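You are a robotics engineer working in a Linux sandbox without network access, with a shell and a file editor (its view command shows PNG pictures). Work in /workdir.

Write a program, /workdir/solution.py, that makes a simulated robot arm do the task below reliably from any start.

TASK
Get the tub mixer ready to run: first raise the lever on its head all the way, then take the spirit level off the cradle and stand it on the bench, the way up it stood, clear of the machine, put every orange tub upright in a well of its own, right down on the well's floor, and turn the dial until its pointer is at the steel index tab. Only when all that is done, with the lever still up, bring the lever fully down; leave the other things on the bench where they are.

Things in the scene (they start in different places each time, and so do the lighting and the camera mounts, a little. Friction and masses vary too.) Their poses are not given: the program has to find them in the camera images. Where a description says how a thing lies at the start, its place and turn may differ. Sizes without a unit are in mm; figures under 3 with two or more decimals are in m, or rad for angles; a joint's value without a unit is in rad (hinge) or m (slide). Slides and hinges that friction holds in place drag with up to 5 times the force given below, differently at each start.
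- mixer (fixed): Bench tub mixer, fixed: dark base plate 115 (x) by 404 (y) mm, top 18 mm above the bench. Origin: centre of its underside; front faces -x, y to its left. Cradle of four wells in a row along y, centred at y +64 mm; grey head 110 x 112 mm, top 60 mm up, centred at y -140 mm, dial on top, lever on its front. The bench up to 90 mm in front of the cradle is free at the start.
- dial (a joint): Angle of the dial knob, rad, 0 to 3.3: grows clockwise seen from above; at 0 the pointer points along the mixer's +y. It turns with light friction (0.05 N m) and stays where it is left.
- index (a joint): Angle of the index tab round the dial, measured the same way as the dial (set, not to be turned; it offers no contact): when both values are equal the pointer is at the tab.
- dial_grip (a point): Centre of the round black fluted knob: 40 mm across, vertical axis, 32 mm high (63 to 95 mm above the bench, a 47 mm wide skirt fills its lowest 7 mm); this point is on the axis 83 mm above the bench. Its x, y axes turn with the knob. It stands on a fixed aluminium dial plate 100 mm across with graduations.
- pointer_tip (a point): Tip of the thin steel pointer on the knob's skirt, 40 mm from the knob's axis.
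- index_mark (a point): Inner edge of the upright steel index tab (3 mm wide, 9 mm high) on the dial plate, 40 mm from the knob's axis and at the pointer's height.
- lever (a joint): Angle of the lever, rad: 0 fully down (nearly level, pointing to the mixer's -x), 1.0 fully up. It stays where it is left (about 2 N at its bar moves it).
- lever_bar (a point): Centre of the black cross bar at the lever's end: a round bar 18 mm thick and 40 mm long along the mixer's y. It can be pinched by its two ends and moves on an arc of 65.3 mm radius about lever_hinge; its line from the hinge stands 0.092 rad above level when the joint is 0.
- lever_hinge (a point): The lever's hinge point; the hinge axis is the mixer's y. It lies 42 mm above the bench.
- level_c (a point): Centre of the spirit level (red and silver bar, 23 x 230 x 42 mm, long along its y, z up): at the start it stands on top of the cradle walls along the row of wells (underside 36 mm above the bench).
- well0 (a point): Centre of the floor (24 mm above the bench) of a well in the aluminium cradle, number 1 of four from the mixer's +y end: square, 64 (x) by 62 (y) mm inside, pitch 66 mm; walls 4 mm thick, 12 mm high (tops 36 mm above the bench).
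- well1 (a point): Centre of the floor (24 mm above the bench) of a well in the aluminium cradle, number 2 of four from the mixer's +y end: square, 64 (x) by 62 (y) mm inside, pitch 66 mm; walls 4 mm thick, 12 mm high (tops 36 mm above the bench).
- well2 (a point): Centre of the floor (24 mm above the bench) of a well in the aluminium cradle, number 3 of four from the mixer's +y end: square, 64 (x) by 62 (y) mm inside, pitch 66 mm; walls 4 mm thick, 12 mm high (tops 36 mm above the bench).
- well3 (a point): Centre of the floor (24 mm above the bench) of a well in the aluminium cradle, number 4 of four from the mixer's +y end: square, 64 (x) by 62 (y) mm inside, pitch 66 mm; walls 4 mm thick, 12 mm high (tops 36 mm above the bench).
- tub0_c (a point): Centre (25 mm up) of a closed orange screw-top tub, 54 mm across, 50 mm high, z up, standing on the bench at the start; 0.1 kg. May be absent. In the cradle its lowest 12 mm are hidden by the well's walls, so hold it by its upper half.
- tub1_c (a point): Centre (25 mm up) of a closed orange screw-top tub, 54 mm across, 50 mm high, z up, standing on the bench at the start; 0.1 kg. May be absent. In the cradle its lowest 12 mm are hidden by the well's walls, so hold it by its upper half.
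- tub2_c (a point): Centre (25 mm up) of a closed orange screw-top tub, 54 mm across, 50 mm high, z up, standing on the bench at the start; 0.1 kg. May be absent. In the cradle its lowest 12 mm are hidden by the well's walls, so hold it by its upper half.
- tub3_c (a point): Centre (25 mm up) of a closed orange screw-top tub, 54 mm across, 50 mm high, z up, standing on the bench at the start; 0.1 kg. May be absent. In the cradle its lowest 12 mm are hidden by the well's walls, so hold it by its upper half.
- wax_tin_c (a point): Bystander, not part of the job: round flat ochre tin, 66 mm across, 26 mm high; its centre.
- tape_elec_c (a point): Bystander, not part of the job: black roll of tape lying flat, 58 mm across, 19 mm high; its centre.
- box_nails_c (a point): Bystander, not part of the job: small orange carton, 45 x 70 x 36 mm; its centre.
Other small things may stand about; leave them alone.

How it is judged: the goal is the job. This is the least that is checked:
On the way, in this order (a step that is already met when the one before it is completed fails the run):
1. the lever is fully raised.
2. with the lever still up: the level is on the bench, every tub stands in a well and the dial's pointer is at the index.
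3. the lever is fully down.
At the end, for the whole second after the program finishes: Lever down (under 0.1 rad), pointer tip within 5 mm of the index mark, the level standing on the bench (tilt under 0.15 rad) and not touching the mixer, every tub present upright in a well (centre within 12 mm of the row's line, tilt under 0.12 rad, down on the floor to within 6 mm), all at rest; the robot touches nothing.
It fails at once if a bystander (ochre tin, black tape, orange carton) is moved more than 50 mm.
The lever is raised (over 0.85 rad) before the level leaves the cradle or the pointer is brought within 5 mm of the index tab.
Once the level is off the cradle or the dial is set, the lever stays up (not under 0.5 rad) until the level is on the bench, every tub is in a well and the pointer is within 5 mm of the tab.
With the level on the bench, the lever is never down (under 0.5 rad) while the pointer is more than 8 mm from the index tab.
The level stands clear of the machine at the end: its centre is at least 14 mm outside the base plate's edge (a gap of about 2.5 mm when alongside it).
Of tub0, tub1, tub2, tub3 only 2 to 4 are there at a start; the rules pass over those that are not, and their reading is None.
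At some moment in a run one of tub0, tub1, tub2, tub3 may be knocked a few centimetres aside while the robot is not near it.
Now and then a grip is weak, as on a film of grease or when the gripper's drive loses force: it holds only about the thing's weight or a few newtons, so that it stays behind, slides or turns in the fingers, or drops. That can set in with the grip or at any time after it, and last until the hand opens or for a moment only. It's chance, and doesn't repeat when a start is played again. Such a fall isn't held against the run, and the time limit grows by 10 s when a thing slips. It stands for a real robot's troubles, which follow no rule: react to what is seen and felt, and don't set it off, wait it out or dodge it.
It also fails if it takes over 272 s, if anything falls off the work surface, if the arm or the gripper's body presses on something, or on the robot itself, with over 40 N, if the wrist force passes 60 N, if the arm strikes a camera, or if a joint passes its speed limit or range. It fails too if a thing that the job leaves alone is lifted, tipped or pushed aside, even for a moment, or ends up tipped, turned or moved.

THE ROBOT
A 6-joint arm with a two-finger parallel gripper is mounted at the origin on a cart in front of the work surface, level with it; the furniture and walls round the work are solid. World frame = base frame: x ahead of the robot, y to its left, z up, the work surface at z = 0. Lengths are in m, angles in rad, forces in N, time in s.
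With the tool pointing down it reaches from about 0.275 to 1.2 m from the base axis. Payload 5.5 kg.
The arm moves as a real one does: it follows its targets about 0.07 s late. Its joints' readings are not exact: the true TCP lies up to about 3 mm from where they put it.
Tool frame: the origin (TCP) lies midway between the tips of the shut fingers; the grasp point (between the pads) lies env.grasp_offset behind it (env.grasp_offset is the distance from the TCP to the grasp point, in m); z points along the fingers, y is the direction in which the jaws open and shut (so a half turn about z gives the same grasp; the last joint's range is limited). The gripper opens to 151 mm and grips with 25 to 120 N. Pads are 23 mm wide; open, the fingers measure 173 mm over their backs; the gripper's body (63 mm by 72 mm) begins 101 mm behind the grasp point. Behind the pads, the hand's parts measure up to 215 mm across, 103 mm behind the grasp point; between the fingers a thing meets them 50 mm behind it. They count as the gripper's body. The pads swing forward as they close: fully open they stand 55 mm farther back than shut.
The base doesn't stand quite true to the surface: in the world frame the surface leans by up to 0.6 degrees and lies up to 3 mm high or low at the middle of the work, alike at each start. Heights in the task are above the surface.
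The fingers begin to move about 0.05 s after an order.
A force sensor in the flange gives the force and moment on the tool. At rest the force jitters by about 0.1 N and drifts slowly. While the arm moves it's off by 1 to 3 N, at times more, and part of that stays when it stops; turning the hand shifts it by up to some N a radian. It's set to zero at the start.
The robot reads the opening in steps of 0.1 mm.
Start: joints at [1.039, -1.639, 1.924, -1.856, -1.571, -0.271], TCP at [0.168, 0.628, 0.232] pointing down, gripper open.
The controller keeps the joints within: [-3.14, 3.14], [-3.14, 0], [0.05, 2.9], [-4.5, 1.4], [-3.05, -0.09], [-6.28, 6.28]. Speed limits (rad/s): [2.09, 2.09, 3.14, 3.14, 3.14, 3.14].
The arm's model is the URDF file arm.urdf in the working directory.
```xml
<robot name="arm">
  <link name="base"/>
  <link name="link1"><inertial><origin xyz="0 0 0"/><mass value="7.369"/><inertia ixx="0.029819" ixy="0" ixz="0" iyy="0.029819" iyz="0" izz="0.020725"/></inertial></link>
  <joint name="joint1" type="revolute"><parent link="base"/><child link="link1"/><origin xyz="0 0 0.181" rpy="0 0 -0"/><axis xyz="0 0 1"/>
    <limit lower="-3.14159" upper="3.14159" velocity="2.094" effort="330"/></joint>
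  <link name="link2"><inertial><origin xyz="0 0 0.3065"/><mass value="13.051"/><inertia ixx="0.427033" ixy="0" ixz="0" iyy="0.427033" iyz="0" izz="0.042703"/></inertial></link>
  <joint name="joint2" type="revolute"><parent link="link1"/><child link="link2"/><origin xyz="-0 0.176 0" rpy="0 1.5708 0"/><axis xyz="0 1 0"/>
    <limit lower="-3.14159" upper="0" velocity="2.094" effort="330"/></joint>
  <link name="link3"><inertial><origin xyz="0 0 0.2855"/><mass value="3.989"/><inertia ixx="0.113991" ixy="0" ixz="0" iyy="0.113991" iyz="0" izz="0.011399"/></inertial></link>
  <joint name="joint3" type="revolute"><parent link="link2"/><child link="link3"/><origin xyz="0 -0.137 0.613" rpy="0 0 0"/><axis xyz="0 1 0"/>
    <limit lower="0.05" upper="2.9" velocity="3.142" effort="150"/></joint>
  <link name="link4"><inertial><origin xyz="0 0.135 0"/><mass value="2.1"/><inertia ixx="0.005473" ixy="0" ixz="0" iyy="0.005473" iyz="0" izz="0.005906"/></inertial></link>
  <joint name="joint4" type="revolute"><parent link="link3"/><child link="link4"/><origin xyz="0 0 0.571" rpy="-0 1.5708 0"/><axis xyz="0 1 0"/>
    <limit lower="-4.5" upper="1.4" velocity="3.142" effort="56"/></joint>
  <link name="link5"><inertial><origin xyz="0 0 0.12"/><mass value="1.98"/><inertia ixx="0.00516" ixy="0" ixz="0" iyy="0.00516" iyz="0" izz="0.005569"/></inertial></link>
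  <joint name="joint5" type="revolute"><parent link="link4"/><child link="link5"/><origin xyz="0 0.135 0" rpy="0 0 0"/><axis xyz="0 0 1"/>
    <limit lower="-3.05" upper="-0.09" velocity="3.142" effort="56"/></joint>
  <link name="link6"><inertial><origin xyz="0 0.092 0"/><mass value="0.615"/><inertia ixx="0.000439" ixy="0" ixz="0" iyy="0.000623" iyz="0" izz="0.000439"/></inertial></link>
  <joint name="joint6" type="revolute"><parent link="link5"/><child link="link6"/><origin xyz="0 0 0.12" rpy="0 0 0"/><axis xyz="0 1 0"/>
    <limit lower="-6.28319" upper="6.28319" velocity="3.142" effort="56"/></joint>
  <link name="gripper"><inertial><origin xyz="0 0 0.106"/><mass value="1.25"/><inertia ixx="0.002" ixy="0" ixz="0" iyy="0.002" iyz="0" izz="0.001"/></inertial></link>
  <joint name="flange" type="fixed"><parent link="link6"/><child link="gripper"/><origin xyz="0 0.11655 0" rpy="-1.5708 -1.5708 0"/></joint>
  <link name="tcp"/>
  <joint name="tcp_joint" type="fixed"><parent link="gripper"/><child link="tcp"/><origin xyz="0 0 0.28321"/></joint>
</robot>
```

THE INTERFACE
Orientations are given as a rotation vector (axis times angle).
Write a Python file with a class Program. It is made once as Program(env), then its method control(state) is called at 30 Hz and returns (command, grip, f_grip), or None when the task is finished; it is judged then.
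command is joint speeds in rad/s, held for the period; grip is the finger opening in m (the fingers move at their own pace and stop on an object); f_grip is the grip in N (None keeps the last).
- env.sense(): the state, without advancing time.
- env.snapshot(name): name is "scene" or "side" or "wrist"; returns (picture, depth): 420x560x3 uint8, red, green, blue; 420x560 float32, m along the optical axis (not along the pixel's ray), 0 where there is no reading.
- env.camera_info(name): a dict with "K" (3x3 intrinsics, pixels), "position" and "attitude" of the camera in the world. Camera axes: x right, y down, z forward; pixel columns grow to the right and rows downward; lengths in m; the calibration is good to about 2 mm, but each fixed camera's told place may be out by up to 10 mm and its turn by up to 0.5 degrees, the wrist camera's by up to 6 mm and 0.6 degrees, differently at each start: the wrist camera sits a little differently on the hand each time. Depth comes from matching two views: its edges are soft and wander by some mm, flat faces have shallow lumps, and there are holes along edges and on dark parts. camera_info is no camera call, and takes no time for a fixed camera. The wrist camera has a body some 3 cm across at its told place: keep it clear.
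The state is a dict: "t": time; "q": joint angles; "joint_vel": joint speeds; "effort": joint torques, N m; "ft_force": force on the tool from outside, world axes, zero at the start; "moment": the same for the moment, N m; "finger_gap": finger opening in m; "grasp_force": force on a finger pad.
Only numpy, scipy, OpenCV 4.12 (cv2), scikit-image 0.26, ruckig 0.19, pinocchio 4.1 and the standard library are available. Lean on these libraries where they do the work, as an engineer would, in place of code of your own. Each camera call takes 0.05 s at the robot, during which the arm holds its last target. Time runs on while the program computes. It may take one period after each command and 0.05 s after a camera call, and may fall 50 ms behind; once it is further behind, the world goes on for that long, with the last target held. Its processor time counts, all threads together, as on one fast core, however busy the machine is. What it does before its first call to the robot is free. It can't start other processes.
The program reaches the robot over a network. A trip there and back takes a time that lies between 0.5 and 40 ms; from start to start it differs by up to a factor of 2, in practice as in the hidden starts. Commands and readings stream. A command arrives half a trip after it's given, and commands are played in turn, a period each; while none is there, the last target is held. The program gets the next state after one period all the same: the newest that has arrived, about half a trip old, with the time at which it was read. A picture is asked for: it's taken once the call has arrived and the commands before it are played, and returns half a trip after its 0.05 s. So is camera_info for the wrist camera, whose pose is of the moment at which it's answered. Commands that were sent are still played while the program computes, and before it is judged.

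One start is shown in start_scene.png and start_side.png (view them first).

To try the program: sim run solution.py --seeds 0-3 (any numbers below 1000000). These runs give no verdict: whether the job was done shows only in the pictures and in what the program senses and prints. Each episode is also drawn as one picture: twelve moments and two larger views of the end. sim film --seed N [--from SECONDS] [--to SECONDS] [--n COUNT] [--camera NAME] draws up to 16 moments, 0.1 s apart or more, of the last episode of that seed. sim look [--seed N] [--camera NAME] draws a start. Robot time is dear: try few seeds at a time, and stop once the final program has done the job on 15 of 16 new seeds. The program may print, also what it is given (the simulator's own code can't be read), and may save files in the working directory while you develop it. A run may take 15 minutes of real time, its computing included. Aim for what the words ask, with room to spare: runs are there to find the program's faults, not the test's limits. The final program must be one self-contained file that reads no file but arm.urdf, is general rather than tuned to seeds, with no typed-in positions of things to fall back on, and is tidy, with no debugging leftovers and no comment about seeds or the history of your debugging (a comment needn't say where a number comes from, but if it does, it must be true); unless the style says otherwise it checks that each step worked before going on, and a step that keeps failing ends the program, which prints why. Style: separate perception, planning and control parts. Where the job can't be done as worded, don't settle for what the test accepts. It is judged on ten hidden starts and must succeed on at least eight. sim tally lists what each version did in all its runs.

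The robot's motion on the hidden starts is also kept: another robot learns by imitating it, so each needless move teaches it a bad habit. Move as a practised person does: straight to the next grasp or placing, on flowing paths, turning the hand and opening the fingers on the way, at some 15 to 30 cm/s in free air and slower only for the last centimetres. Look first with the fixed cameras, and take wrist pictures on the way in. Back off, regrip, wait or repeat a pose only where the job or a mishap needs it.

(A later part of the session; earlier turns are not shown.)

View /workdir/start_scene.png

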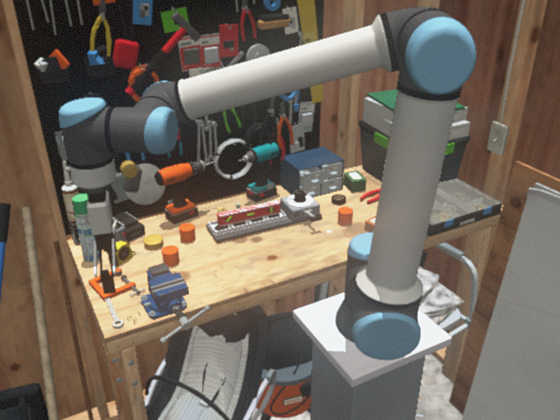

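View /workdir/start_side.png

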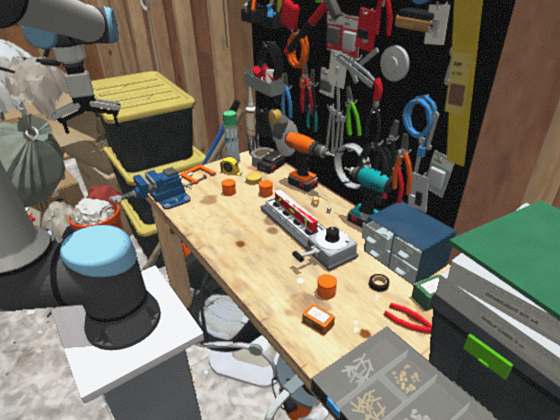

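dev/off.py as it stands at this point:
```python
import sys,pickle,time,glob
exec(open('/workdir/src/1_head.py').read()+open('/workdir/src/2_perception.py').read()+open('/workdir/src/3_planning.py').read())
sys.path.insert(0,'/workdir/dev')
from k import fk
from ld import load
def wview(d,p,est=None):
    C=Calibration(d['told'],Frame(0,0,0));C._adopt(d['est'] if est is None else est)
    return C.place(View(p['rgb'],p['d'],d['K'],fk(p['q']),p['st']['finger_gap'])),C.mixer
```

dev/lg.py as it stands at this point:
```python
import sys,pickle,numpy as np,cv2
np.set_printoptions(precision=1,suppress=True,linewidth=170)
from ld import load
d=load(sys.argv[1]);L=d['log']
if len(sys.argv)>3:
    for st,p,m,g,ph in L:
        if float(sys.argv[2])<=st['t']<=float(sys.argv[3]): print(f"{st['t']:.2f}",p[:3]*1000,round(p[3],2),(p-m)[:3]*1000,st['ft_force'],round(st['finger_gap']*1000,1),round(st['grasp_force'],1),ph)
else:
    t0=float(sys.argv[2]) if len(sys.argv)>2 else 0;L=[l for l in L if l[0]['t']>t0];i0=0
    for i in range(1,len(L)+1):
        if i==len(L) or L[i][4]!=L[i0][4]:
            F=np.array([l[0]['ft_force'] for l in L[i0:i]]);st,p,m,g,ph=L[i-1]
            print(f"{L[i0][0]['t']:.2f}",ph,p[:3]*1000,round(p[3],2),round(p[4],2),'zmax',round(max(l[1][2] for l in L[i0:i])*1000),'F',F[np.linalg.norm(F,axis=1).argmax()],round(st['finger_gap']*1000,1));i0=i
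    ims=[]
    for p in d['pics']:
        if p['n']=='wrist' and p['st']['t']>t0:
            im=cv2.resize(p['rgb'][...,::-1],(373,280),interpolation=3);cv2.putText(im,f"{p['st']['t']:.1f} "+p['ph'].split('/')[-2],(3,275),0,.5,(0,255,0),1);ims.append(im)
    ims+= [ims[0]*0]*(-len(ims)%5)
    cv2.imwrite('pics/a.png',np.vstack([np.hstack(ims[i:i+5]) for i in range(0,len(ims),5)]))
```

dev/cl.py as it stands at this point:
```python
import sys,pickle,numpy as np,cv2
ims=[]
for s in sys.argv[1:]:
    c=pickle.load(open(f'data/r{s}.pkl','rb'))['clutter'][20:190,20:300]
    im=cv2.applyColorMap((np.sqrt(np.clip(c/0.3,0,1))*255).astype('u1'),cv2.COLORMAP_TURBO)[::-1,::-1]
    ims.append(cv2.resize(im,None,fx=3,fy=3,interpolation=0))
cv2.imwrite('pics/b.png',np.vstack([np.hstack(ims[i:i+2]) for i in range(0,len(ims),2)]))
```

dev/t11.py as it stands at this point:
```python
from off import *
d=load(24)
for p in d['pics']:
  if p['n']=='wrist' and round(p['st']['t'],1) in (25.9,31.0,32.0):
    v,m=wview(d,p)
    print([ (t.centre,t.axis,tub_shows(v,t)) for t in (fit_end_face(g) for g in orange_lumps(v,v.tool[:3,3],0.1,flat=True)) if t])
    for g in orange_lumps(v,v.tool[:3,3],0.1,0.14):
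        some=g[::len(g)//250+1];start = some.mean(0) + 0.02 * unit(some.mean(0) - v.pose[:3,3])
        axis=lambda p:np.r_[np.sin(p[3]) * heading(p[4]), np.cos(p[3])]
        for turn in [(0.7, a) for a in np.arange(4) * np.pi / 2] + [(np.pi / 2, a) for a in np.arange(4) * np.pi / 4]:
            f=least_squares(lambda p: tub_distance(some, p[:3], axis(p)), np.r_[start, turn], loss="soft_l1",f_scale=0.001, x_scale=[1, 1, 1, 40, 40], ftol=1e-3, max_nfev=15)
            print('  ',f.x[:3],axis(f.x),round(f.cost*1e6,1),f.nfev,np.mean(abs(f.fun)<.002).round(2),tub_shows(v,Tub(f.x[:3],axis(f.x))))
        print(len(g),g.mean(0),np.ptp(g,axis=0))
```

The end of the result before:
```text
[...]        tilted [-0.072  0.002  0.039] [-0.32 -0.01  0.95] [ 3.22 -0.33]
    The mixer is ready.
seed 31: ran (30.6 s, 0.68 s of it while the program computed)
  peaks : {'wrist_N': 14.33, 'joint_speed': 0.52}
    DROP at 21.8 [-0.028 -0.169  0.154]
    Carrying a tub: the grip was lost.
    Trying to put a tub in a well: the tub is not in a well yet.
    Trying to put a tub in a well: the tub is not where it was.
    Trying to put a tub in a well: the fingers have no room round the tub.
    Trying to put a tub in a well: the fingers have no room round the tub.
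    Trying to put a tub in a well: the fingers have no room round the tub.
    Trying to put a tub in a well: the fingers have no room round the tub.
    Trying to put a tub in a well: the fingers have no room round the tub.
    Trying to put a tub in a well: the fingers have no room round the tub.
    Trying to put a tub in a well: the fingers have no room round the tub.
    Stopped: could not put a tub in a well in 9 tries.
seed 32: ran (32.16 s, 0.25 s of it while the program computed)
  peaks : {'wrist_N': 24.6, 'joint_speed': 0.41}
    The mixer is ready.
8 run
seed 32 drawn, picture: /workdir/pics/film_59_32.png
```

```bash
cd /workdir; python - <<'E'
import sys;sys.path.insert(0,'dev')
from off import *
ims=[]
for s,a,b in ((24,23,99),(31,22,25.8),(29,22.5,33),(20,29,44)):
    d=load(s);P=[p for p in d['pics'] if a<p['st']['t']<b and p['n']!='scene' and 'wait' not in p['ph']][:10]
    for p in P:
        im=cv2.resize(p['rgb'][...,::-1],(373,280),interpolation=3);cv2.putText(im,f"{s} {p['st']['t']:.1f} "+p['ph'].split('/')[-2],(3,275),0,.5,(0,255,0),1);ims.append(im)
    ims+= [ims[0]*0]*(-len(ims)%5)
cv2.imwrite('pics/b.png',np.vstack([np.hstack(ims[i:i+5]) for i in range(0,len(ims),5)]))
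E
python dev/lg.py 29 22 | head -24 | cut -c1-140
```

View /workdir/pics/b.png

```text
22.03 load_tub/carry_tub/follow [ 524.  -173.2  162.6] 1.46 0.0 zmax 163 F [-1.7 -0.6 -1.2] 50.4
22.53 load_tub/carry_tub/follow/_brake [ 530.3 -155.6  162.4] 1.46 0.0 zmax 163 F [1.1 4.2 0.3] 42.0
22.67 load_tub/release [ 530.3 -155.6  162.4] 1.46 0.0 zmax 162 F [ 0.4  3.3 -0.5] 64.3
22.90 load_tub/reach_for_tub/close_in_on_tub/hover/travel/follow [ 530.3 -155.6  128. ] 1.46 0.0 zmax 162 F [-1.1  0.4  1.8] 76.0
23.45 load_tub/reach_for_tub/close_in_on_tub/hover/look/hold [ 530.3 -155.6  128. ] 1.46 0.0 zmax 128 F [-1.1  0.1 -0.4] 76.0
23.48 load_tub/reach_for_tub/close_in_on_tub/wait_for_rest/hold [ 530.3 -155.6  128. ] 1.46 0.0 zmax 128 F [-0.7  0.2 -0.4] 76.0
23.73 load_tub/reach_for_tub/close_in_on_tub/hover/travel/follow [ 422.  -190.2  110.7] 2.56 0.0 zmax 128 F [-6.8  1.1 -0.6] 76.0
25.18 load_tub/reach_for_tub/close_in_on_tub/hover/look/hold [ 422.  -190.2  110.7] 2.56 0.0 zmax 111 F [-5.3  1.6 -0.2] 76.0
25.21 load_tub/reach_for_tub/travel/follow [ 422.3 -188.5   20.2] 2.56 0.0 zmax 110 F [-6.6  1.9 -0.3] 76.0
26.07 load_tub/grip [ 422.3 -188.5   20.2] 2.56 0.0 zmax 20 F [-5.3  1.3  3.6] 52.4
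26.37 load_tub/carry_tub/follow [ 422.3 -188.5   83.9] 2.56 0.0 zmax 84 F [-13.3   4.9  -5.6] 52.3
26.80 load_tub/carry_tub/follow/_back_off [ 420.6 -187.5   61.4] 2.56 0.0 zmax 64 F [ -9.6   2.1 -25.5] 52.1
26.93 load_tub/carry_tub/follow/_back_off/hold [ 420.6 -187.5   61.4] 2.56 0.0 zmax 61 F [-6.3  2.5 -4.5] 52.1
27.07 load_tub/release [ 420.6 -187.5   61.4] 2.56 0.0 zmax 61 F [-5.4  1.7 -1.3] 63.8
27.23 load_tub/reach_for_tub/close_in_on_tub/hover/travel/follow [ 420.6 -187.5  110. ] 2.56 0.0 zmax 110 F [-6.3  2.3  1. ] 76.0
27.85 load_tub/reach_for_tub/close_in_on_tub/hover/look/hold [ 420.6 -187.5  110. ] 2.56 0.0 zmax 110 F [-5.7  1.3  0.5] 76.0
27.88 load_tub/reach_for_tub/travel/follow [ 402.5 -176.8   20. ] 2.56 0.0 zmax 110 F [-6.8  3.8 -1. ] 76.0
28.77 load_tub/grip [ 402.5 -176.8   20. ] 2.56 0.0 zmax 20 F [-5.   3.4  2.6] 52.4
29.07 load_tub/carry_tub/follow [ 546.6 -109.8   85.3] 1.46 0.0 zmax 170 F [-8.4  2.6  0.1] 52.4
31.20 load_tub/carry_tub/look_in_hand/look/hold [ 546.6 -109.8   85.3] 1.46 0.0 zmax 85 F [-0.5  0.7 -1.9] 52.4
31.23 load_tub/carry_tub/seat_tub/touch_down/follow [ 547.3 -108.2   45.1] 1.46 0.0 zmax 85 F [-0.5  1.6  4.1] 52.4
32.29 load_tub/release [ 547.3 -108.2   45.1] 1.46 0.0 zmax 45 F [-1.3  1.7 10.2] 64.1
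32.46 set_dial/travel/follow [ 535.  -214.2   73.5] 2.28 0.0 zmax 132 F [-4.4  2.3  1.6] 60.0
34.14 set_dial/grip [ 535.  -214.1   73.6] 2.28 0.0 zmax 74 F [ 2.3 13.9 17.9] 37.7
```

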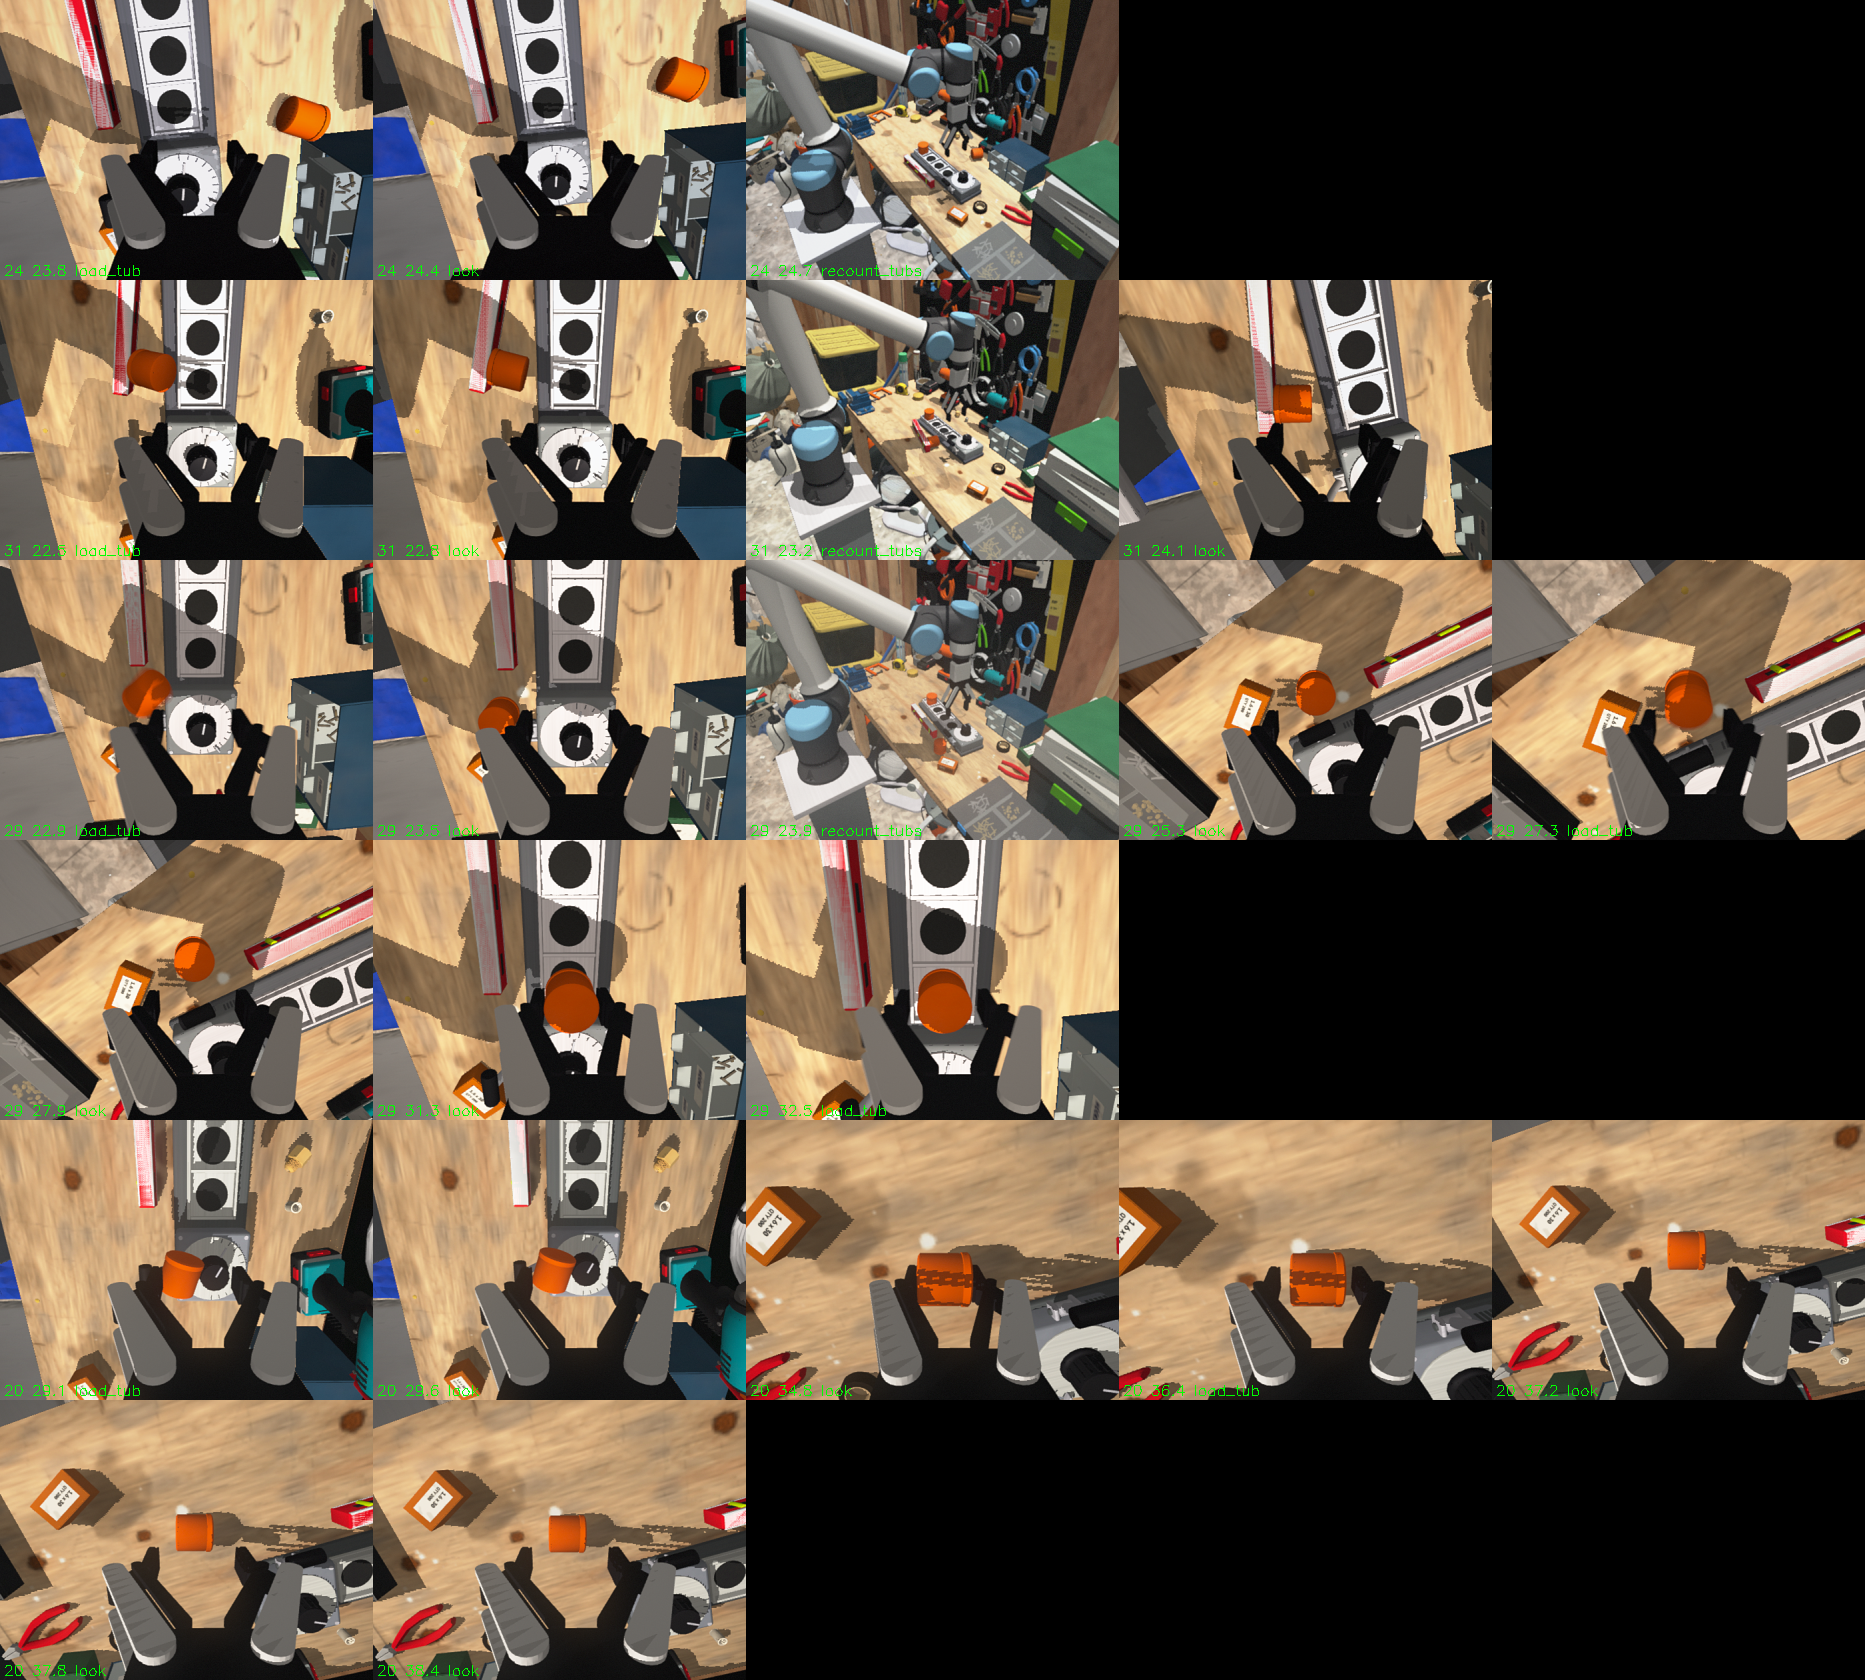

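```bash
cd /workdir; sed -i 's/load(24)/load(20)/; s/in (25.9,31.0,32.0)/in (37.4,37.5,38.0,38.1)/' dev/t11.py; python dev/t11.py; python - <<'E'
import sys;sys.path.insert(0,'dev')
from off import *
for s in (20,21,24,30,31):
  d=load(s)
  for p in d['pics']:
    if 'wait' in p['ph']:
        v,m=wview(d,p);print(s,round(p['st']['t'],1),[((m.local(t.centre)*1000).round().astype(int).tolist(),t.axis.round(2)) for t in find_tubs(v,v.tool[:3,3],.25,True) if well_of(t,m) is None])
E
```

```text
[]
   [ 0.492  -0.1524  0.0254] [ 0.0033 -0.005   1.    ] 284.0 15 0.68 False
   [ 0.4927 -0.1503  0.0256] [-0.0889  0.0381  0.9953] 288.1 7 0.68 False
   [ 0.4871 -0.1527  0.0241] [-0.4988  0.1429  0.8549] 288.8 7 0.64 False
   [ 0.4906 -0.1488  0.0248] [-0.3042 -0.9526 -0.0067] 41.9 9 1.0 True
   [ 0.491  -0.1523  0.0253] [ 0.9399 -0.2871 -0.1849] 413.5 12 0.49 False
   [ 0.4906 -0.1488  0.0248] [0.3043 0.9526 0.0067] 41.9 12 1.0 True
   [ 0.4906 -0.1488  0.0248] [0.3042 0.9526 0.0067] 41.9 11 1.0 True
   [ 0.4891 -0.1534  0.0248] [0.3013 0.9535 0.0093] 41.6 9 1.0 False
2656 [ 0.4831 -0.149   0.0475] [0.0531 0.0536 0.0239]
[]
   [ 0.4896 -0.1502  0.0249] [ 0.5616 -0.1671  0.8104] 389.5 5 0.51 False
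   [ 0.4923 -0.1512  0.0254] [-0.0353 -0.0179  0.9992] 291.6 7 0.61 True
   [ 0.4872 -0.1515  0.024 ] [-0.5049  0.14    0.8517] 262.4 7 0.66 False
   [ 0.4907 -0.1481  0.0249] [-0.3007 -0.9536 -0.0147] 41.5 10 1.0 True
   [ 0.4916 -0.1514  0.0253] [ 0.9683 -0.2241 -0.1103] 409.3 8 0.48 False
   [ 0.4908 -0.148   0.0249] [0.3007 0.9536 0.0147] 41.5 11 1.0 False
   [ 0.4892 -0.1529  0.0249] [0.2996 0.9539 0.0156] 41.6 11 1.0 False
   [ 0.4892 -0.1529  0.0249] [0.2996 0.9539 0.0156] 41.6 12 1.0 False
2530 [ 0.483  -0.149   0.0474] [0.052  0.0532 0.0243]
20 29.9 [([-46, -136, 89], array([0.29, 0.96, 0.01]))]
20 37.5 []
20 38.1 []
20 38.7 [([-137, -253, 25], array([0.3 , 0.95, 0.01]))]
21 28.6 []
21 30.2 []
21 31.1 [([-165, -311, 25], array([-0.95,  0.3 ,  0.01]))]
24 24.6 [([203, -10, 26], array([ 0.91, -0.4 , -0.  ]))]
30 35.2 [([-75, 2, 39], array([-0.32, -0.02,  0.95]))]
31 23.1 [([-99, -16, 26], array([-0.96,  0.28,  0.01]))]
31 24.3 [([-100, -16, 26], array([-0.97,  0.25,  0.  ]))]
31 26.1 [([-97, -16, 25], array([-0.96,  0.28,  0.01]))]
31 26.9 [([-97, -16, 25], array([-0.96,  0.27,  0.02]))]
31 27.5 [([-97, -16, 25], array([-0.96,  0.27,  0.02]))]
31 28.1 [([-97, -16, 25], array([-0.96,  0.27,  0.01]))]
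31 28.7 [([-97, -16, 25], array([-0.97,  0.26,  0.02]))]
31 29.2 [([-97, -16, 25], array([-0.97,  0.25,  0.02]))]
```

```bash
cd /workdir; wc -l src/*; cat src/1_head.py src/2_perception.py
```

```bash
cd /workdir; cat src/3_planning.py src/4_control.py
```

```bash
cd /workdir; cat src/5_job.py
```

```text
  162 src/1_head.py
  619 src/2_perception.py
  289 src/3_planning.py
  154 src/4_control.py
  446 src/5_job.py
 1670 total
"""Gets the tub mixer ready to run.

The lever is raised, the spirit level is stood on the bench, the tubs go into the wells, the dial is
turned to its tab and the lever is brought down.

Parts: perception (pictures -> poses), planning (poses -> paths), control (paths -> joint speeds), and
the job that strings them together. Positions are world x, y and the height above the bench. A hand
pose is [x, y, height, yaw, pitch]: yaw is the heading of the tool's x axis (the camera's side), and
pitch turns the hand about its jaw axis, away from pointing straight down.
"""
from collections import deque
from dataclasses import dataclass, field

import cv2
import numpy as np
import pinocchio as pin
from scipy.ndimage import uniform_filter1d
from scipy.optimize import least_squares
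from scipy.spatial.transform import Rotation

cv2.setNumThreads(1)

DT = 1 / 30
NEAR_LIMIT = 0.25                   # the arm works at larger x than this
UP = np.array([0.0, 0.0, 1.0])

# The mixer, in its own frame.
BASE_HALF, BASE_TOP = (0.0575, 0.202), 0.018
CRADLE_Y, CRADLE_HALF, WALL_TOP = 0.064, (0.036, 0.134), 0.036
WELL_PITCH, WELL_FLOOR = 0.066, 0.024
WELL_Y = CRADLE_Y + WELL_PITCH * np.array([1.5, 0.5, -0.5, -1.5])
HEAD_Y, HEAD_HALF, PLATE_TOP = -0.140, (0.055, 0.056), 0.063
KNOB_RADIUS, KNOB_TOP = 0.020, 0.095
HINGE_X, HINGE_Z = -0.0605, 0.042
LEVER_RADIUS, LEVER_RISE, LEVER_TRAVEL = 0.0653, 0.092, 1.0
BAR_RADIUS, BAR_LENGTH = 0.009, 0.040

# The loose things.
LEVEL_WIDTH, LEVEL_LENGTH, LEVEL_HEIGHT = 0.023, 0.230, 0.042
TUB_RADIUS, TUB_HEIGHT = 0.027, 0.050

# The hand.
FINGER_LINK = 0.080                 # radius on which the pads swing
CALIBRATION_GAP = 0.070
LINK_FACES = np.array([[0.0202, -0.0409, -0.1120],      # centres of the outer links' faces at that
                       [0.0202, 0.0409, -0.1120]])      # opening, in the tool frame


class Mishap(Exception):
    """A step went wrong in a way that a fresh look and another try may put right."""


class Failure(Exception):
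    """The job cannot go on."""


def wrap(angle):
    return (angle + np.pi) % (2 * np.pi) - np.pi


def heading(angle):
    return np.array([np.cos(angle), np.sin(angle)])


def unit(vector):
    return vector / np.linalg.norm(vector)


def transform(matrix, points):
    return points @ matrix[:3, :3].T + matrix[:3, 3]


def rigid(position, rotvec):
    matrix = np.eye(4)
    matrix[:3, :3], matrix[:3, 3] = pin.exp3(np.asarray(rotvec, float)), position
    return matrix


def hand_rotation(yaw, pitch=0.0):
    c, s, cp, sp = np.cos(yaw), np.sin(yaw), np.cos(pitch), np.sin(pitch)
    return np.array([[c * cp, s, c * sp], [s * cp, -c, s * sp], [sp, 0.0, -cp]])


def pad_retreat(gap):
    """How far the finger tips stand behind the TCP at an opening."""
    return FINGER_LINK - np.sqrt(FINGER_LINK ** 2 - (gap / 2) ** 2)


def bar_centre(angle):
    """The lever's bar in the mixer's frame."""
    angle = np.asarray(angle) + LEVER_RISE
    return np.stack([HINGE_X - LEVER_RADIUS * np.cos(angle), np.full(angle.shape, HEAD_Y),
                     HINGE_Z + LEVER_RADIUS * np.sin(angle)], -1)


@dataclass
class Frame:
    """A place and a turn on the bench."""
    x: float
    y: float
    yaw: float

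    @property
    def xy(self):
        return np.array([self.x, self.y])

    def _axes(self):
        c, s = np.cos(self.yaw), np.sin(self.yaw)
        return np.array([[c, s], [-s, c]])

    def local(self, points):
        out = np.array(points, float)
        out[..., :2] = (out[..., :2] - self.xy) @ self._axes().T
        return out

    def world(self, points):
        out = np.array(points, float)
        out[..., :2] = out[..., :2] @ self._axes() + self.xy
        return out


@dataclass(eq=False)
class Tub:
    centre: np.ndarray
    axis: np.ndarray = field(default_factory=UP.copy)
    rough: bool = False     # seen only from afar

    @property
    def tilt(self):
        return np.arccos(np.clip(self.axis[2], -1, 1))

    @property
    def half_height(self):
        return TUB_HEIGHT / 2 * abs(np.cos(self.tilt)) + TUB_RADIUS * np.sin(self.tilt)

    def distance(self, other):
        return np.linalg.norm(self.centre[:2] - other.centre[:2])


@dataclass
class Level:
    frame: Frame        # its y axis runs along the bar
    top: float
    slope: float = 0.0  # along the bar
    roll: float = 0.0   # about the bar
    on_edge: bool = True

    @property
    def bottom(self):
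        """Height of its lowest point."""
        return self.top - LEVEL_HEIGHT - LEVEL_LENGTH / 2 * np.sin(max(abs(self.slope) - 0.01, 0))


def mixer_height(x, y, margin=0.0):
    """Height of the mixer, without its lever, over points given in its frame."""
    def inside(centre_y, half):
        return (abs(x) < half[0] + margin) & (abs(y - centre_y) < half[1] + margin)
    knob = np.hypot(x, y - HEAD_Y) < KNOB_RADIUS + margin
    return np.select([knob, inside(HEAD_Y, HEAD_HALF), inside(CRADLE_Y, CRADLE_HALF), inside(0, BASE_HALF)],
                     [KNOB_TOP, PLATE_TOP, WALL_TOP, BASE_TOP], 0.0)


# ======================================================================================== perception

class Grid:
    """Square cells over the part of the world that the arm works in."""
    CELL = 0.005
    ORIGIN = np.array([0.1, -0.8])
    SHAPE = (220, 320)
    CENTRES = ORIGIN + (np.moveaxis(np.indices(SHAPE), 0, -1) + 0.5) * CELL

    @classmethod
    def cells(cls, points):
        index = ((points[..., :2] - cls.ORIGIN) / cls.CELL).astype(int)
        return np.clip(index[..., 0], 0, cls.SHAPE[0] - 1), np.clip(index[..., 1], 0, cls.SHAPE[1] - 1)


class View:
    """One picture as a point per pixel. `place` turns these into world x, y and height above the bench."""

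    def __init__(self, rgb, depth, intrinsics, tool=None, gap=0.0):
        self.rgb, self.depth, self.K, self.tool, self.gap = rgb, depth, intrinsics, tool, gap
        rows, cols = depth.shape
        u = ((np.arange(cols) - intrinsics[0, 2]) / intrinsics[0, 0]).astype(np.float32)
        v = ((np.arange(rows) - intrinsics[1, 2]) / intrinsics[1, 1]).astype(np.float32)
        self.raw = cv2.merge([depth * u, depth * v[:, None], depth])
        box = np.ones((3, 3), np.uint8)
        filled = np.where(depth > 0, depth, cv2.dilate(depth, box))
        self.solid = (depth > 0) & (cv2.morphologyEx(filled, cv2.MORPH_GRADIENT, box) < 0.02 * depth)
        hsv = cv2.cvtColor(rgb, cv2.COLOR_RGB2HSV)
        overexposed = cv2.inRange(hsv, (4, 185, 245), (21, 255, 255))       # orange then turns toward yellow
        shaded = cv2.inRange(hsv, (4, 195, 40), (16, 255, 255))
        self.orange = (cv2.inRange(hsv, (4, 150, 85), (16, 255, 255)) | overexposed | shaded) > 0
        self.pose = self.points = self.scene = None

    def place(self, camera, bench, mount=None):
        """`bench` holds a, b, c of the surface z = a x + b y + c; `mount` is the camera in the tool frame."""
        level = np.eye(4)
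        level[2] = -bench[0], -bench[1], 1, -bench[2]
        self.pose = level @ camera
        self.points = cv2.transform(self.raw, self.pose[:3])
        self.scene = self.solid
        if mount is not None:
            near = cv2.inRange(cv2.transform(self.raw, mount[:3]), (-0.04, -0.125, -0.3), (0.04, 0.125, 0.002))
            self.scene = self.solid & (cv2.dilate(near, np.ones((7, 7), np.uint8)) == 0)
        return self

    def within(self, centre, half, low=-0.02, high=0.3):
        """Pixels whose points lie in an upright box."""
        return cv2.inRange(self.points, (float(centre[0] - half), float(centre[1] - half), low),
                           (float(centre[0] + half), float(centre[1] + half), high)) > 0

    def project(self, points):
        """Pixel columns and rows of points, and their depths."""
        p = transform(np.linalg.inv(self.pose), np.asarray(points, float))
        return (p @ self.K.T)[..., :2] / p[..., 2:], p[..., 2]

    def on_plane(self, cols, rows, height):
        """Where the rays of pixels meet a level plane."""
        rays = np.stack([cols, rows, np.ones_like(cols)], -1) @ (self.pose[:3, :3] @ np.linalg.inv(self.K)).T
        return self.pose[:3, 3] + rays * ((height - self.pose[2, 3]) / rays[..., 2:])


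def fit_plane(points, bands, start=None):
    """a, b, c of the plane z = a x + b y + c through the bulk of the points, and the points on it."""
    design = np.c_[points[:, :2], np.ones(len(points))]
    plane = np.array([0, 0, np.median(points[:, 2])]) if start is None else start
    for band in bands:
        on = abs(points[:, 2] - design @ plane) < band
        plane = np.linalg.lstsq(design[on], points[on, 2], rcond=None)[0]
    return plane, points[on]


def bench_points(view, band):
    points = view.points[::5, ::5][view.scene[::5, ::5]].astype(float)
    return points[(abs(points[:, 2]) < band) & (points[:, 0] > NEAR_LIMIT)]


def fixed_view(rgb, depth, info):
    """A fixed camera's picture, levelled on the bench as this camera sees it."""
    camera = rigid(info["position"], info["attitude"])
    view = View(rgb, depth, info["K"]).place(camera, np.zeros(3))
    return view.place(camera, fit_plane(bench_points(view, 0.035), [0.02, 0.01, 0.006, 0.005])[0])


def clusters(points, cell, least):
    """Splits points into groups that hang together seen from above, the largest first."""
    if len(points) < least:
        return []
    index = ((points[:, :2] - points[:, :2].min(0)) / cell).astype(int)
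    image = np.zeros(index.max(0) + 1, np.uint8)
    image[index[:, 0], index[:, 1]] = 1
    labels = cv2.connectedComponents(image)[1][index[:, 0], index[:, 1]]
    sizes = np.bincount(labels)
    return [points[labels == k] for k in np.argsort(-sizes) if sizes[k] >= least]


def enclosing_circle(xy):
    origin = xy.mean(0)
    centre, radius = cv2.minEnclosingCircle(((xy - origin) * 1000).astype(np.float32))
    return origin + np.array(centre) / 1000, radius / 1000


def spot_mixer(views):
    """Rough place of the mixer, with the level on it, from its relief in the fixed cameras."""
    bands = [(-0.02, 0.009), (0.013, 0.042), (0.042, 0.105), (0.115, 0.4)]
    seen = np.zeros((len(bands),) + Grid.SHAPE, np.float32)
    for view in views:
        points = view.points[view.depth > 0]
        for layer, (low, high) in zip(seen, bands):
            layer[Grid.cells(points[(points[:, 2] > low) & (points[:, 2] < high)])] = 1
    reach = 48
    offsets = (np.moveaxis(np.indices((2 * reach + 1,) * 2), 0, -1) - reach) * Grid.CELL
    stack = cv2.merge(list(seen))
    best = (-np.inf, None)
    for yaw in np.arange(-0.8, 0.81, 0.08):
        x, y = np.moveaxis(Frame(0, 0, yaw).local(offsets), -1, 0)
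        height = mixer_height(x, y)
        body, rim = height > 0, (height == 0) & (mixer_height(x, y, 0.03) > 0)
        high = (height > 0.05) | ((abs(x) < 0.018) & (abs(y - CRADLE_Y) < LEVEL_LENGTH / 2))
        scores = [0.3 * rim - 1.0 * body, 1.0 * (body & ~high) - 0.5 * rim, 3.0 * high - 1.0 * (body | rim),
                  -2.0 * (body | rim)]
        match = cv2.matchTemplate(stack, cv2.merge([s.astype(np.float32) for s in scores]), cv2.TM_CCORR)
        cell = np.unravel_index(match.argmax(), match.shape)
        if match[cell] > best[0]:
            best = match[cell], Frame(*Grid.CENTRES[cell[0] + reach, cell[1] + reach], yaw)
    return best[1]


def spot_tubs(view, ignore=None):
    """Rough places of tubs in a fixed camera: the only orange things that are solid and that wide."""
    mask = cv2.medianBlur(view.orange.astype(np.uint8), 3)
    depth = cv2.medianBlur(view.depth, 5)
    width = cv2.distanceTransform(mask, cv2.DIST_L2, 5) * depth / view.K[0, 0]
    heights = cv2.medianBlur(np.ascontiguousarray(view.points[..., 2]), 5)
    width[(heights < 0.005) | (heights > 0.13) | (view.points[..., 0] < NEAR_LIMIT)] = 0
    if ignore is not None:
        width[ignore] = 0
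    found = []
    while width.max() > 0.021:
        row, col = np.unravel_index(width.argmax(), width.shape)
        cv2.circle(width, (int(col), int(row)), int(0.04 * view.K[0, 0] / depth[row, col]), 0, -1)
        height = max(TUB_HEIGHT / 2, heights[row, col] - TUB_HEIGHT / 2)
        found.append(Tub(view.on_plane(float(col), float(row), height), rough=True))
    return found


def spot_loose_tubs(views, mixer=None):
    """Tubs in the fixed cameras, the nearer camera first. Given the mixer, those in its wells are left out."""
    tubs = []
    for view in views:
        ignore = None
        if mixer is not None:
            corners = [[x, CRADLE_Y + y, z] for x in (-0.025, 0.025) for y in (-0.125, 0.125) for z in (0.03, 0.07)]
            outline = cv2.convexHull(view.project(mixer.world(corners))[0].astype(np.int32))
            ignore = cv2.fillConvexPoly(np.zeros(view.depth.shape, np.uint8), outline, 1) > 0
        unmatched = list(tubs)
        for tub in spot_tubs(view, ignore):
            twin = min(unmatched, key=tub.distance, default=None)
            if twin is not None and tub.distance(twin) < 0.06:
                twin.centre = (twin.centre + tub.centre) / 2
                unmatched.remove(twin)
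            else:
                tubs.append(tub)
    return tubs


def wells_seen_empty(views, mixer, wells):
    """Those of the wells where a fixed camera sees nothing orange although nothing stands in its way."""
    empty = set()
    for view in views:
        for well in wells:
            (col, row), depth = view.project(mixer.world([0, WELL_Y[well], WELL_FLOOR + 0.035]))
            patch = np.s_[max(int(row) - 3, 0):int(row) + 4, max(int(col) - 3, 0):int(col) + 4]
            if view.depth[patch].size and not view.orange[patch].any() and np.median(view.depth[patch]) > depth - 0.02:
                empty.add(well)
    return empty


def find_knob(view, guess, reach):
    points = view.points[view.within(guess, reach + KNOB_RADIUS, KNOB_TOP - 0.005, KNOB_TOP + 0.005) & view.scene]
    for group in clusters(points, 0.003, 150):
        centre, radius = enclosing_circle(group[:, :2].astype(float))
        if abs(radius - KNOB_RADIUS) < 0.004:
            return centre
    return None


def fit_mixer(view, guess, rough):
    """The mixer's frame from the tops of the cradle walls and the knob, with the span of y that was seen."""
    knob = find_knob(view, guess.world([0, HEAD_Y]), 0.05 if rough else 0.01)
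    if rough and knob is None:
        return None
    points = view.points[view.within(guess.xy, 0.26, WALL_TOP - 0.006, WALL_TOP + 0.004) & view.solid & ~view.orange]
    local = guess.local(points)
    slack = 0.04 if rough else 0.005
    points = points[(abs(local[:, 0]) < CRADLE_HALF[0] + slack) & (abs(local[:, 1] - CRADLE_Y) < CRADLE_HALF[1] + slack)]
    if len(points) < 150:
        return None
    points = points[::len(points) // 1000 + 1, :2]

    def off_wall(frame):
        x, y = frame.local(points).T
        along = y - CRADLE_Y
        side = abs(x) - (CRADLE_HALF[0] - 0.002)
< truncated lines 372-514 >
...hape(-1, 2), np.full(xy.size // 2, KNOB_TOP)])[0].astype(np.float32)
        return cv2.remap(image, pixels.reshape(-1, len(aside), 2), None, cv2.INTER_LINEAR).reshape(xy.shape[:3])

    angles = np.arange(0, 2 * np.pi, 0.1)
    samples = strips(angles, grey)
    ridge = samples[..., 10:-10] - np.maximum(samples[..., :-20], samples[..., 20:])
    contrast = np.percentile(ridge, 25, axis=1).max(1)
    angle = angles[[contrast.argmax()]]
    heights = strips(angle, np.ascontiguousarray(view.points[..., 2]))
    if contrast.max() < 0.2 or abs(np.median(heights) - KNOB_TOP) > 0.005:
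        return None
    # Each cross-section is judged by itself, as patches of light and shadow fall across the line.
    strip = strips(angle, grey)[0]
    weights = np.maximum(strip - (0.6 * strip.max(1) + 0.4 * np.percentile(strip, 30, axis=1))[:, None], 0) + 1e-9
    middles = weights @ aside / weights.sum(1)
    first, second = np.triu_indices(len(along), 4)
    slope = np.median((middles[second] - middles[first]) / (along[second] - along[first]))
    return dial_angle(mixer, heading(angle[0] + np.arctan(slope)))


def find_level(view, mixer, guess):
    """The level near a guessed frame: the longest thing there that is not the mixer."""
    tool = cv2.transform(view.raw, (np.linalg.inv(view.tool) @ view.pose)[:3])
    fingers = (abs(tool[..., 0]) < 0.03) & (tool[..., 2] < 0.006) & ((abs(tool[..., 1]) > view.gap / 2 - 0.003)
                                                                     | (tool[..., 2] < -0.045))
    near = view.within(guess.xy, 0.17, 0.012, 0.13) & view.solid & ~view.orange & ~fingers
    points = view.points[::2, ::2][near[::2, ::2]].astype(float)
    x, y, z = mixer.local(points).T
    keep = (z > mixer_height(x, y, 0.005) + 0.012) & (y > HEAD_Y + HEAD_HALF[1]) & (abs(guess.local(points)[:, 0]) < 0.07)
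    for group in clusters(points[keep], 0.005, 150):
        plane, _ = fit_plane(group[group[:, 2] > np.percentile(group[:, 2], 60) - 0.002], [0.02, 0.004, 0.002])
        plane, top = fit_plane(group, [0.002, 0.0015, 0.0015], plane)
        middle = top[:, :2].mean(0)
        along = np.linalg.eigh(np.cov(top[:, :2].T))[1][:, 1]
        frame = Frame(*middle, guess.yaw + wrap(2 * (np.arctan2(-along[0], along[1]) - guess.yaw)) / 2)
        (left, first), (right, last) = np.percentile(frame.local(top)[:, :2], [0.5, 99.5], axis=0)
        if last - first < 0.08:
            continue
        # Where an end is out of sight, the guess says where the middle is, as far as the visible part allows.
        play = max(LEVEL_LENGTH - 0.01 - (last - first), 0) / 2
        shift = np.clip(frame.local(guess.xy)[1], (first + last) / 2 - play, (first + last) / 2 + play)
        centre = frame.world([(left + right) / 2, shift])
        roll, slope = np.arctan(Frame(0, 0, frame.yaw).local(plane[:2]))
        return Level(Frame(*centre, frame.yaw), centre @ plane[:2] + plane[2], slope, roll,
                     right - left < (LEVEL_WIDTH + LEVEL_HEIGHT) / 2 - 0.003)
    return None


def level_is_placed(level, mixer):
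    """Whether the level stands on its edge on the bench, clear of the mixer."""
    line = mixer.local(level.frame.world([[0, y] for y in np.linspace(-0.5, 0.5, 12) * LEVEL_LENGTH]))
    return (level.on_edge and abs(level.slope) < 0.06 and abs(level.roll) < 0.12 and abs(level.top - LEVEL_HEIGHT) < 0.005
            and not mixer_height(*line.T, LEVEL_WIDTH / 2 + 0.008).any())


def tub_coordinates(points, centre, axis):
    """Distances of points from a tub's axis, and their heights along it."""
    offsets = points - centre
    along = offsets @ axis
    return np.sqrt(np.maximum((offsets ** 2).sum(1) - along ** 2, 0)), along


def tub_distance(points, centre, axis):
    """Signed distance of points from the surface of a tub."""
    radius, along = tub_coordinates(points, centre, axis)
    side, end = radius - TUB_RADIUS, abs(along) - TUB_HEIGHT / 2
    return np.hypot(np.maximum(side, 0), np.maximum(end, 0)) + np.minimum(np.maximum(side, end), 0)


def lid_side(points, centre, axis):
    """+1 or -1: the end of the axis at which the lid is, a band that stands a little proud of the tub's side."""
    radius, along = tub_coordinates(points, centre, axis)
    on_side = abs(radius - TUB_RADIUS) < 0.002

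    def girth(side):
        bands = [radius[on_side & (abs(side * along - step) < 0.0015)] for step in np.arange(0.017, 0.0235, 0.001)]
        return max((np.median(band) for band in bands if len(band) > 8), default=TUB_RADIUS)

    return 1 if girth(1) >= girth(-1) else -1


def fit_end_face(points):
    """The tub whose upper end face makes up the top of these points, if they show one."""
    upper = points[points[:, 2] > np.percentile(points[:, 2], 90) - 0.012]
    plane, _ = fit_plane(upper, [0.012, 0.004, 0.002, 0.0015])
    face = points[abs(points[:, 2] - points[:, :2] @ plane[:2] - plane[2]) < 0.002]
    if len(face) < max(50, 0.75 * len(upper)):
        return None
    axis = np.r_[-plane[:2], 1] / np.hypot(np.hypot(*plane[:2]), 1)
    basis = Rotation.align_vectors([axis], [UP])[0].as_matrix()
    flat = face @ basis
    centre, radius = enclosing_circle(flat[:, :2])
    area = cv2.contourArea(cv2.convexHull(flat[:, :2].astype(np.float32) * 1000)) / 1e6
    if not 0.022 < radius < 0.0295 or area < 0.62 * np.pi * radius ** 2:
        return None
    return Tub(basis @ np.r_[centre, flat[:, 2].mean() - TUB_HEIGHT / 2], axis)


def fit_cylinder(points, camera):
    """A tub at any tilt that fits the points, or None."""
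    some = points[::len(points) // 250 + 1]
    start = some.mean(0) + 0.02 * unit(some.mean(0) - camera)

    def axis(p):
        return np.r_[np.sin(p[3]) * heading(p[4]), np.cos(p[3])]

    turns = [(0.7, a) for a in np.arange(4) * np.pi / 2] + [(np.pi / 2, a) for a in np.arange(4) * np.pi / 4]
    best = min((least_squares(lambda p: tub_distance(some, p[:3], axis(p)), np.r_[start, turn], loss="soft_l1",
                              f_scale=0.001, x_scale=[1, 1, 1, 40, 40], ftol=1e-3, max_nfev=15) for turn in turns),
               key=lambda fit: fit.cost)
    if np.mean(abs(best.fun) < 0.002) < 0.85:
        return None
    centre, direction = best.x[:3], axis(best.x)
    lying = abs(direction[2]) < 0.5
    return Tub(centre, direction * (lid_side(points, centre, direction) if lying else np.sign(direction[2])))


def tub_shows(view, tub):
    """Whether the picture is orange, at the right depth, wherever such a tub would not be hidden."""
    turns, steps = np.meshgrid(np.arange(0, 2 * np.pi, 0.25), np.linspace(-0.8, 0.8, 5))
    ring = np.c_[heading(turns.ravel()).T, np.zeros(turns.size)]
    steps = steps.reshape(-1, 1)
    ends = [(ring * abs(steps) * TUB_RADIUS + side * UP * TUB_HEIGHT / 2, np.tile(side * UP, (len(ring), 1))) for side in (1, -1)]
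    surface, normals = map(np.concatenate, zip((ring * TUB_RADIUS + steps * UP * TUB_HEIGHT / 2, ring), *ends))
    basis = Rotation.align_vectors([tub.axis], [UP])[0].as_matrix()
    sight = view.pose[:3, 3] - tub.centre
    facing = normals @ basis.T @ sight > 0.4 * np.linalg.norm(sight)
    pixels, depth = view.project(tub.centre + surface[facing] @ basis.T)
    cols, rows = np.round(pixels).astype(int).T
    if min(cols.min(), rows.min()) < 0 or rows.max() >= view.depth.shape[0] or cols.max() >= view.depth.shape[1]:
        return False
    behind = view.depth[rows, cols] - depth
    matches = view.orange[rows, cols] & (abs(behind) < 0.006)
    return matches.mean() > 0.4 and (~matches & (behind > -0.006)).mean() < 0.1


def orange_lumps(view, near, reach, highest=0.1, apart_from=(), flat=False):
    """Groups of orange points round a place that have the size of a tub; with `flat`, only faces that look up."""
    mask = view.within(near, reach + 3 * TUB_RADIUS, 0.015, highest + 0.05) & view.orange & view.solid
    if flat:
        heights = cv2.medianBlur(np.ascontiguousarray(view.points[..., 2]), 3)
        mask &= cv2.morphologyEx(heights, cv2.MORPH_GRADIENT, np.ones((5, 5), np.uint8)) < 0.013 * view.depth
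        points = view.points[::2, ::2][mask[::2, ::2]].astype(float)
    else:
        points = view.points[mask].astype(float)
    for tub in apart_from:
        points = points[tub_distance(points, tub.centre, tub.axis) > 0.005]
    return [group for group in clusters(points, 0.003, 80 if flat else 300)
            if np.ptp(group, axis=0).max() < 0.09 and group[:, 2].max() > TUB_HEIGHT - 0.006
            and np.linalg.norm(group[:, :2].mean(0) - near[:2]) < reach]


def find_tubs(view, near, reach, any_tilt=False, highest=0.1, seated=()):
    """Tubs that the wrist camera sees round a place, the nearest first. `seated` ones may touch a tilted one."""
    def credible(tubs):
        return [tub for tub in tubs
                if tub is not None and tub.half_height - 0.005 < tub.centre[2] < highest and tub_shows(view, tub)]

    found = credible(fit_end_face(lump) for lump in orange_lumps(view, near, reach, highest, flat=True))
    if any_tilt:
        rest = orange_lumps(view, near, reach, highest, found + list(seated))
        found += credible(fit_cylinder(lump, view.pose[:3, 3]) for lump in rest)
    return sorted(found, key=lambda tub: np.linalg.norm(tub.centre[:2] - near[:2]))


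def well_of(tub, mixer):
    """The well in which a tub stands upright on the floor, or None."""
    x, y, z = mixer.local(tub.centre)
    well = int(abs(WELL_Y - y).argmin())
    seated = (abs(x) < 0.012 and abs(y - WELL_Y[well]) < 0.014 and tub.tilt < 0.07
              and abs(z - WELL_FLOOR - TUB_HEIGHT / 2) < 0.004)
    return well if seated else None


class Scene:
    """What is known of the bench: the things of the job, and a height map of everything else."""

    def __init__(self, calibration):
        self.calibration = calibration
        self.clutter = np.zeros(Grid.SHAPE, np.float32)
        self.bare = np.zeros(Grid.SHAPE, bool)      # where the bench's own surface has been seen
        self.lever = 0.0
        self.index = self.pointer = None
        self.level = Level(Frame(*self.mixer.world([0, CRADLE_Y]), self.mixer.yaw), WALL_TOP + LEVEL_HEIGHT)
        self.loose = []         # tubs that are not in a well
        self.filled = set()     # wells that hold a tub
        self.tub_count = 0      # the most tubs that were ever accounted for from close by
        self.bumped = []        # grasp poses on the way to which the hand met something
        self.ruled_out = []     # what looked like a tub from afar but was none

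    @property
    def mixer(self):
        return self.calibration.mixer

    @property
    def seated(self):
        return [Tub(self.mixer.world([0, WELL_Y[well], WELL_FLOOR + TUB_HEIGHT / 2])) for well in self.filled]

    def note_tubs(self, seen):
        """Takes in tubs seen from close by, each in place of the nearest one on record."""
        fresh = []
        for tub in seen:
            well = well_of(tub, self.mixer)
            if well is None:
                fresh.append(tub)
            elif well not in self.filled:
                self.filled.add(well)
                self.loose = [old for old in self.loose if old.distance(tub) > 0.04]
        pairs = sorted(((new.distance(old), new, old) for new in fresh for old in self.loose), key=lambda p: p[0])
        paired = []
        for distance, new, old in pairs:
            if distance < 0.09 and new not in paired and old in self.loose:
                self.loose.remove(old)
                paired.append(new)
        self.loose += fresh

    def note_clutter(self, view, blank=None):
        """Updates the height map where a view sees it, leaving out the things of the job."""
        seen = view.scene if blank is None else view.scene & ~blank
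        points = view.points[::2, ::2][seen[::2, ::2]] if view.tool is not None else view.points[seen]
        points = points[(points[:, 2] > -0.02) & (points[:, 2] < 0.8)]
        heights = np.full(Grid.SHAPE, -1, np.float32)
        np.maximum.at(heights, Grid.cells(points), points[:, 2])
        neighbours = np.ones((5, 5), np.uint8)
        neighbours[2, 2] = 0
        heights = np.minimum(heights, cv2.dilate(heights, neighbours))      # drops lone specks
        heights[(heights > -1) & (heights < 0.005)] = 0
        self.bare |= heights == 0
        heights[[0, -1]] = heights[:, [0, -1]] = -1
        # A tall thing may reach out of the picture, so it is not lowered to what shows of it.
        update = (heights > self.clutter) | ((heights >= 0) & ((self.clutter < 0.12) | (heights == 0)))
        self.clutter[update] = heights[update]
        margin = 0.02 if view.tool is None else 0.008
        known = self._job_heights(margin, self.loose + self.seated, True, [0.0, LEVER_TRAVEL])
        self.clutter[(known > 0) & (self.clutter < known + 2 * margin)] = 0

    def _job_heights(self, margin, tubs, with_level, lever_angles):
        heights = np.zeros(Grid.SHAPE, np.float32)

        def window(centre, half):
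            (i0, i1), (j0, j1) = Grid.cells(np.array([centre[:2] - half, centre[:2] + half]))
            return heights[i0:i1 + 1, j0:j1 + 1], Grid.CENTRES[i0:i1 + 1, j0:j1 + 1]

        patch, cells = window(self.mixer.xy, 0.25)
        x, y = np.moveaxis(self.mixer.local(cells), -1, 0)
        patch[:] = mixer_height(x, y, margin)
        for bar in bar_centre(lever_angles):
            over = (x > bar[0] - BAR_RADIUS - margin) & (x < HINGE_X + 0.01) & (abs(y - HEAD_Y) < BAR_LENGTH / 2 + margin)
            np.maximum(patch, over * (bar[2] + BAR_RADIUS), out=patch, casting="unsafe")
        if with_level:
            level = self.level
            patch, cells = window(level.frame.xy, 0.15)
            x, y = np.moveaxis(level.frame.local(cells), -1, 0)
            width = LEVEL_WIDTH if level.on_edge else LEVEL_HEIGHT
            over = (abs(x) < width / 2 + margin) & (abs(y) < LEVEL_LENGTH / 2 + margin)
            np.maximum(patch, over * level.top, out=patch, casting="unsafe")
        for tub in tubs:
            radius = TUB_RADIUS + margin + (0.008 if tub.rough or tub.tilt > 0.2 else 0)
            patch, cells = window(tub.centre, radius + Grid.CELL)
            over = np.linalg.norm(cells - tub.centre[:2], axis=-1) < radius
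            np.maximum(patch, over * (tub.centre[2] + tub.half_height), out=patch, casting="unsafe")
        return heights

    def on_bench(self, points):
        """Whether points lie over the bench, well inside its edges."""
        surface = cv2.morphologyEx(self.bare.astype(np.uint8), cv2.MORPH_CLOSE, np.ones((31, 31), np.uint8))
        return cv2.erode(surface, np.ones((17, 17), np.uint8))[Grid.cells(points)] > 0

    def heights(self, without=None):
        """Height map of all that the hand must keep off, leaving out one tub or the level."""
        tubs = [tub for tub in self.loose if tub is not without] + self.seated
        return np.maximum(self.clutter, self._job_heights(0.0, tubs, without is not self.level, [self.lever]))
```

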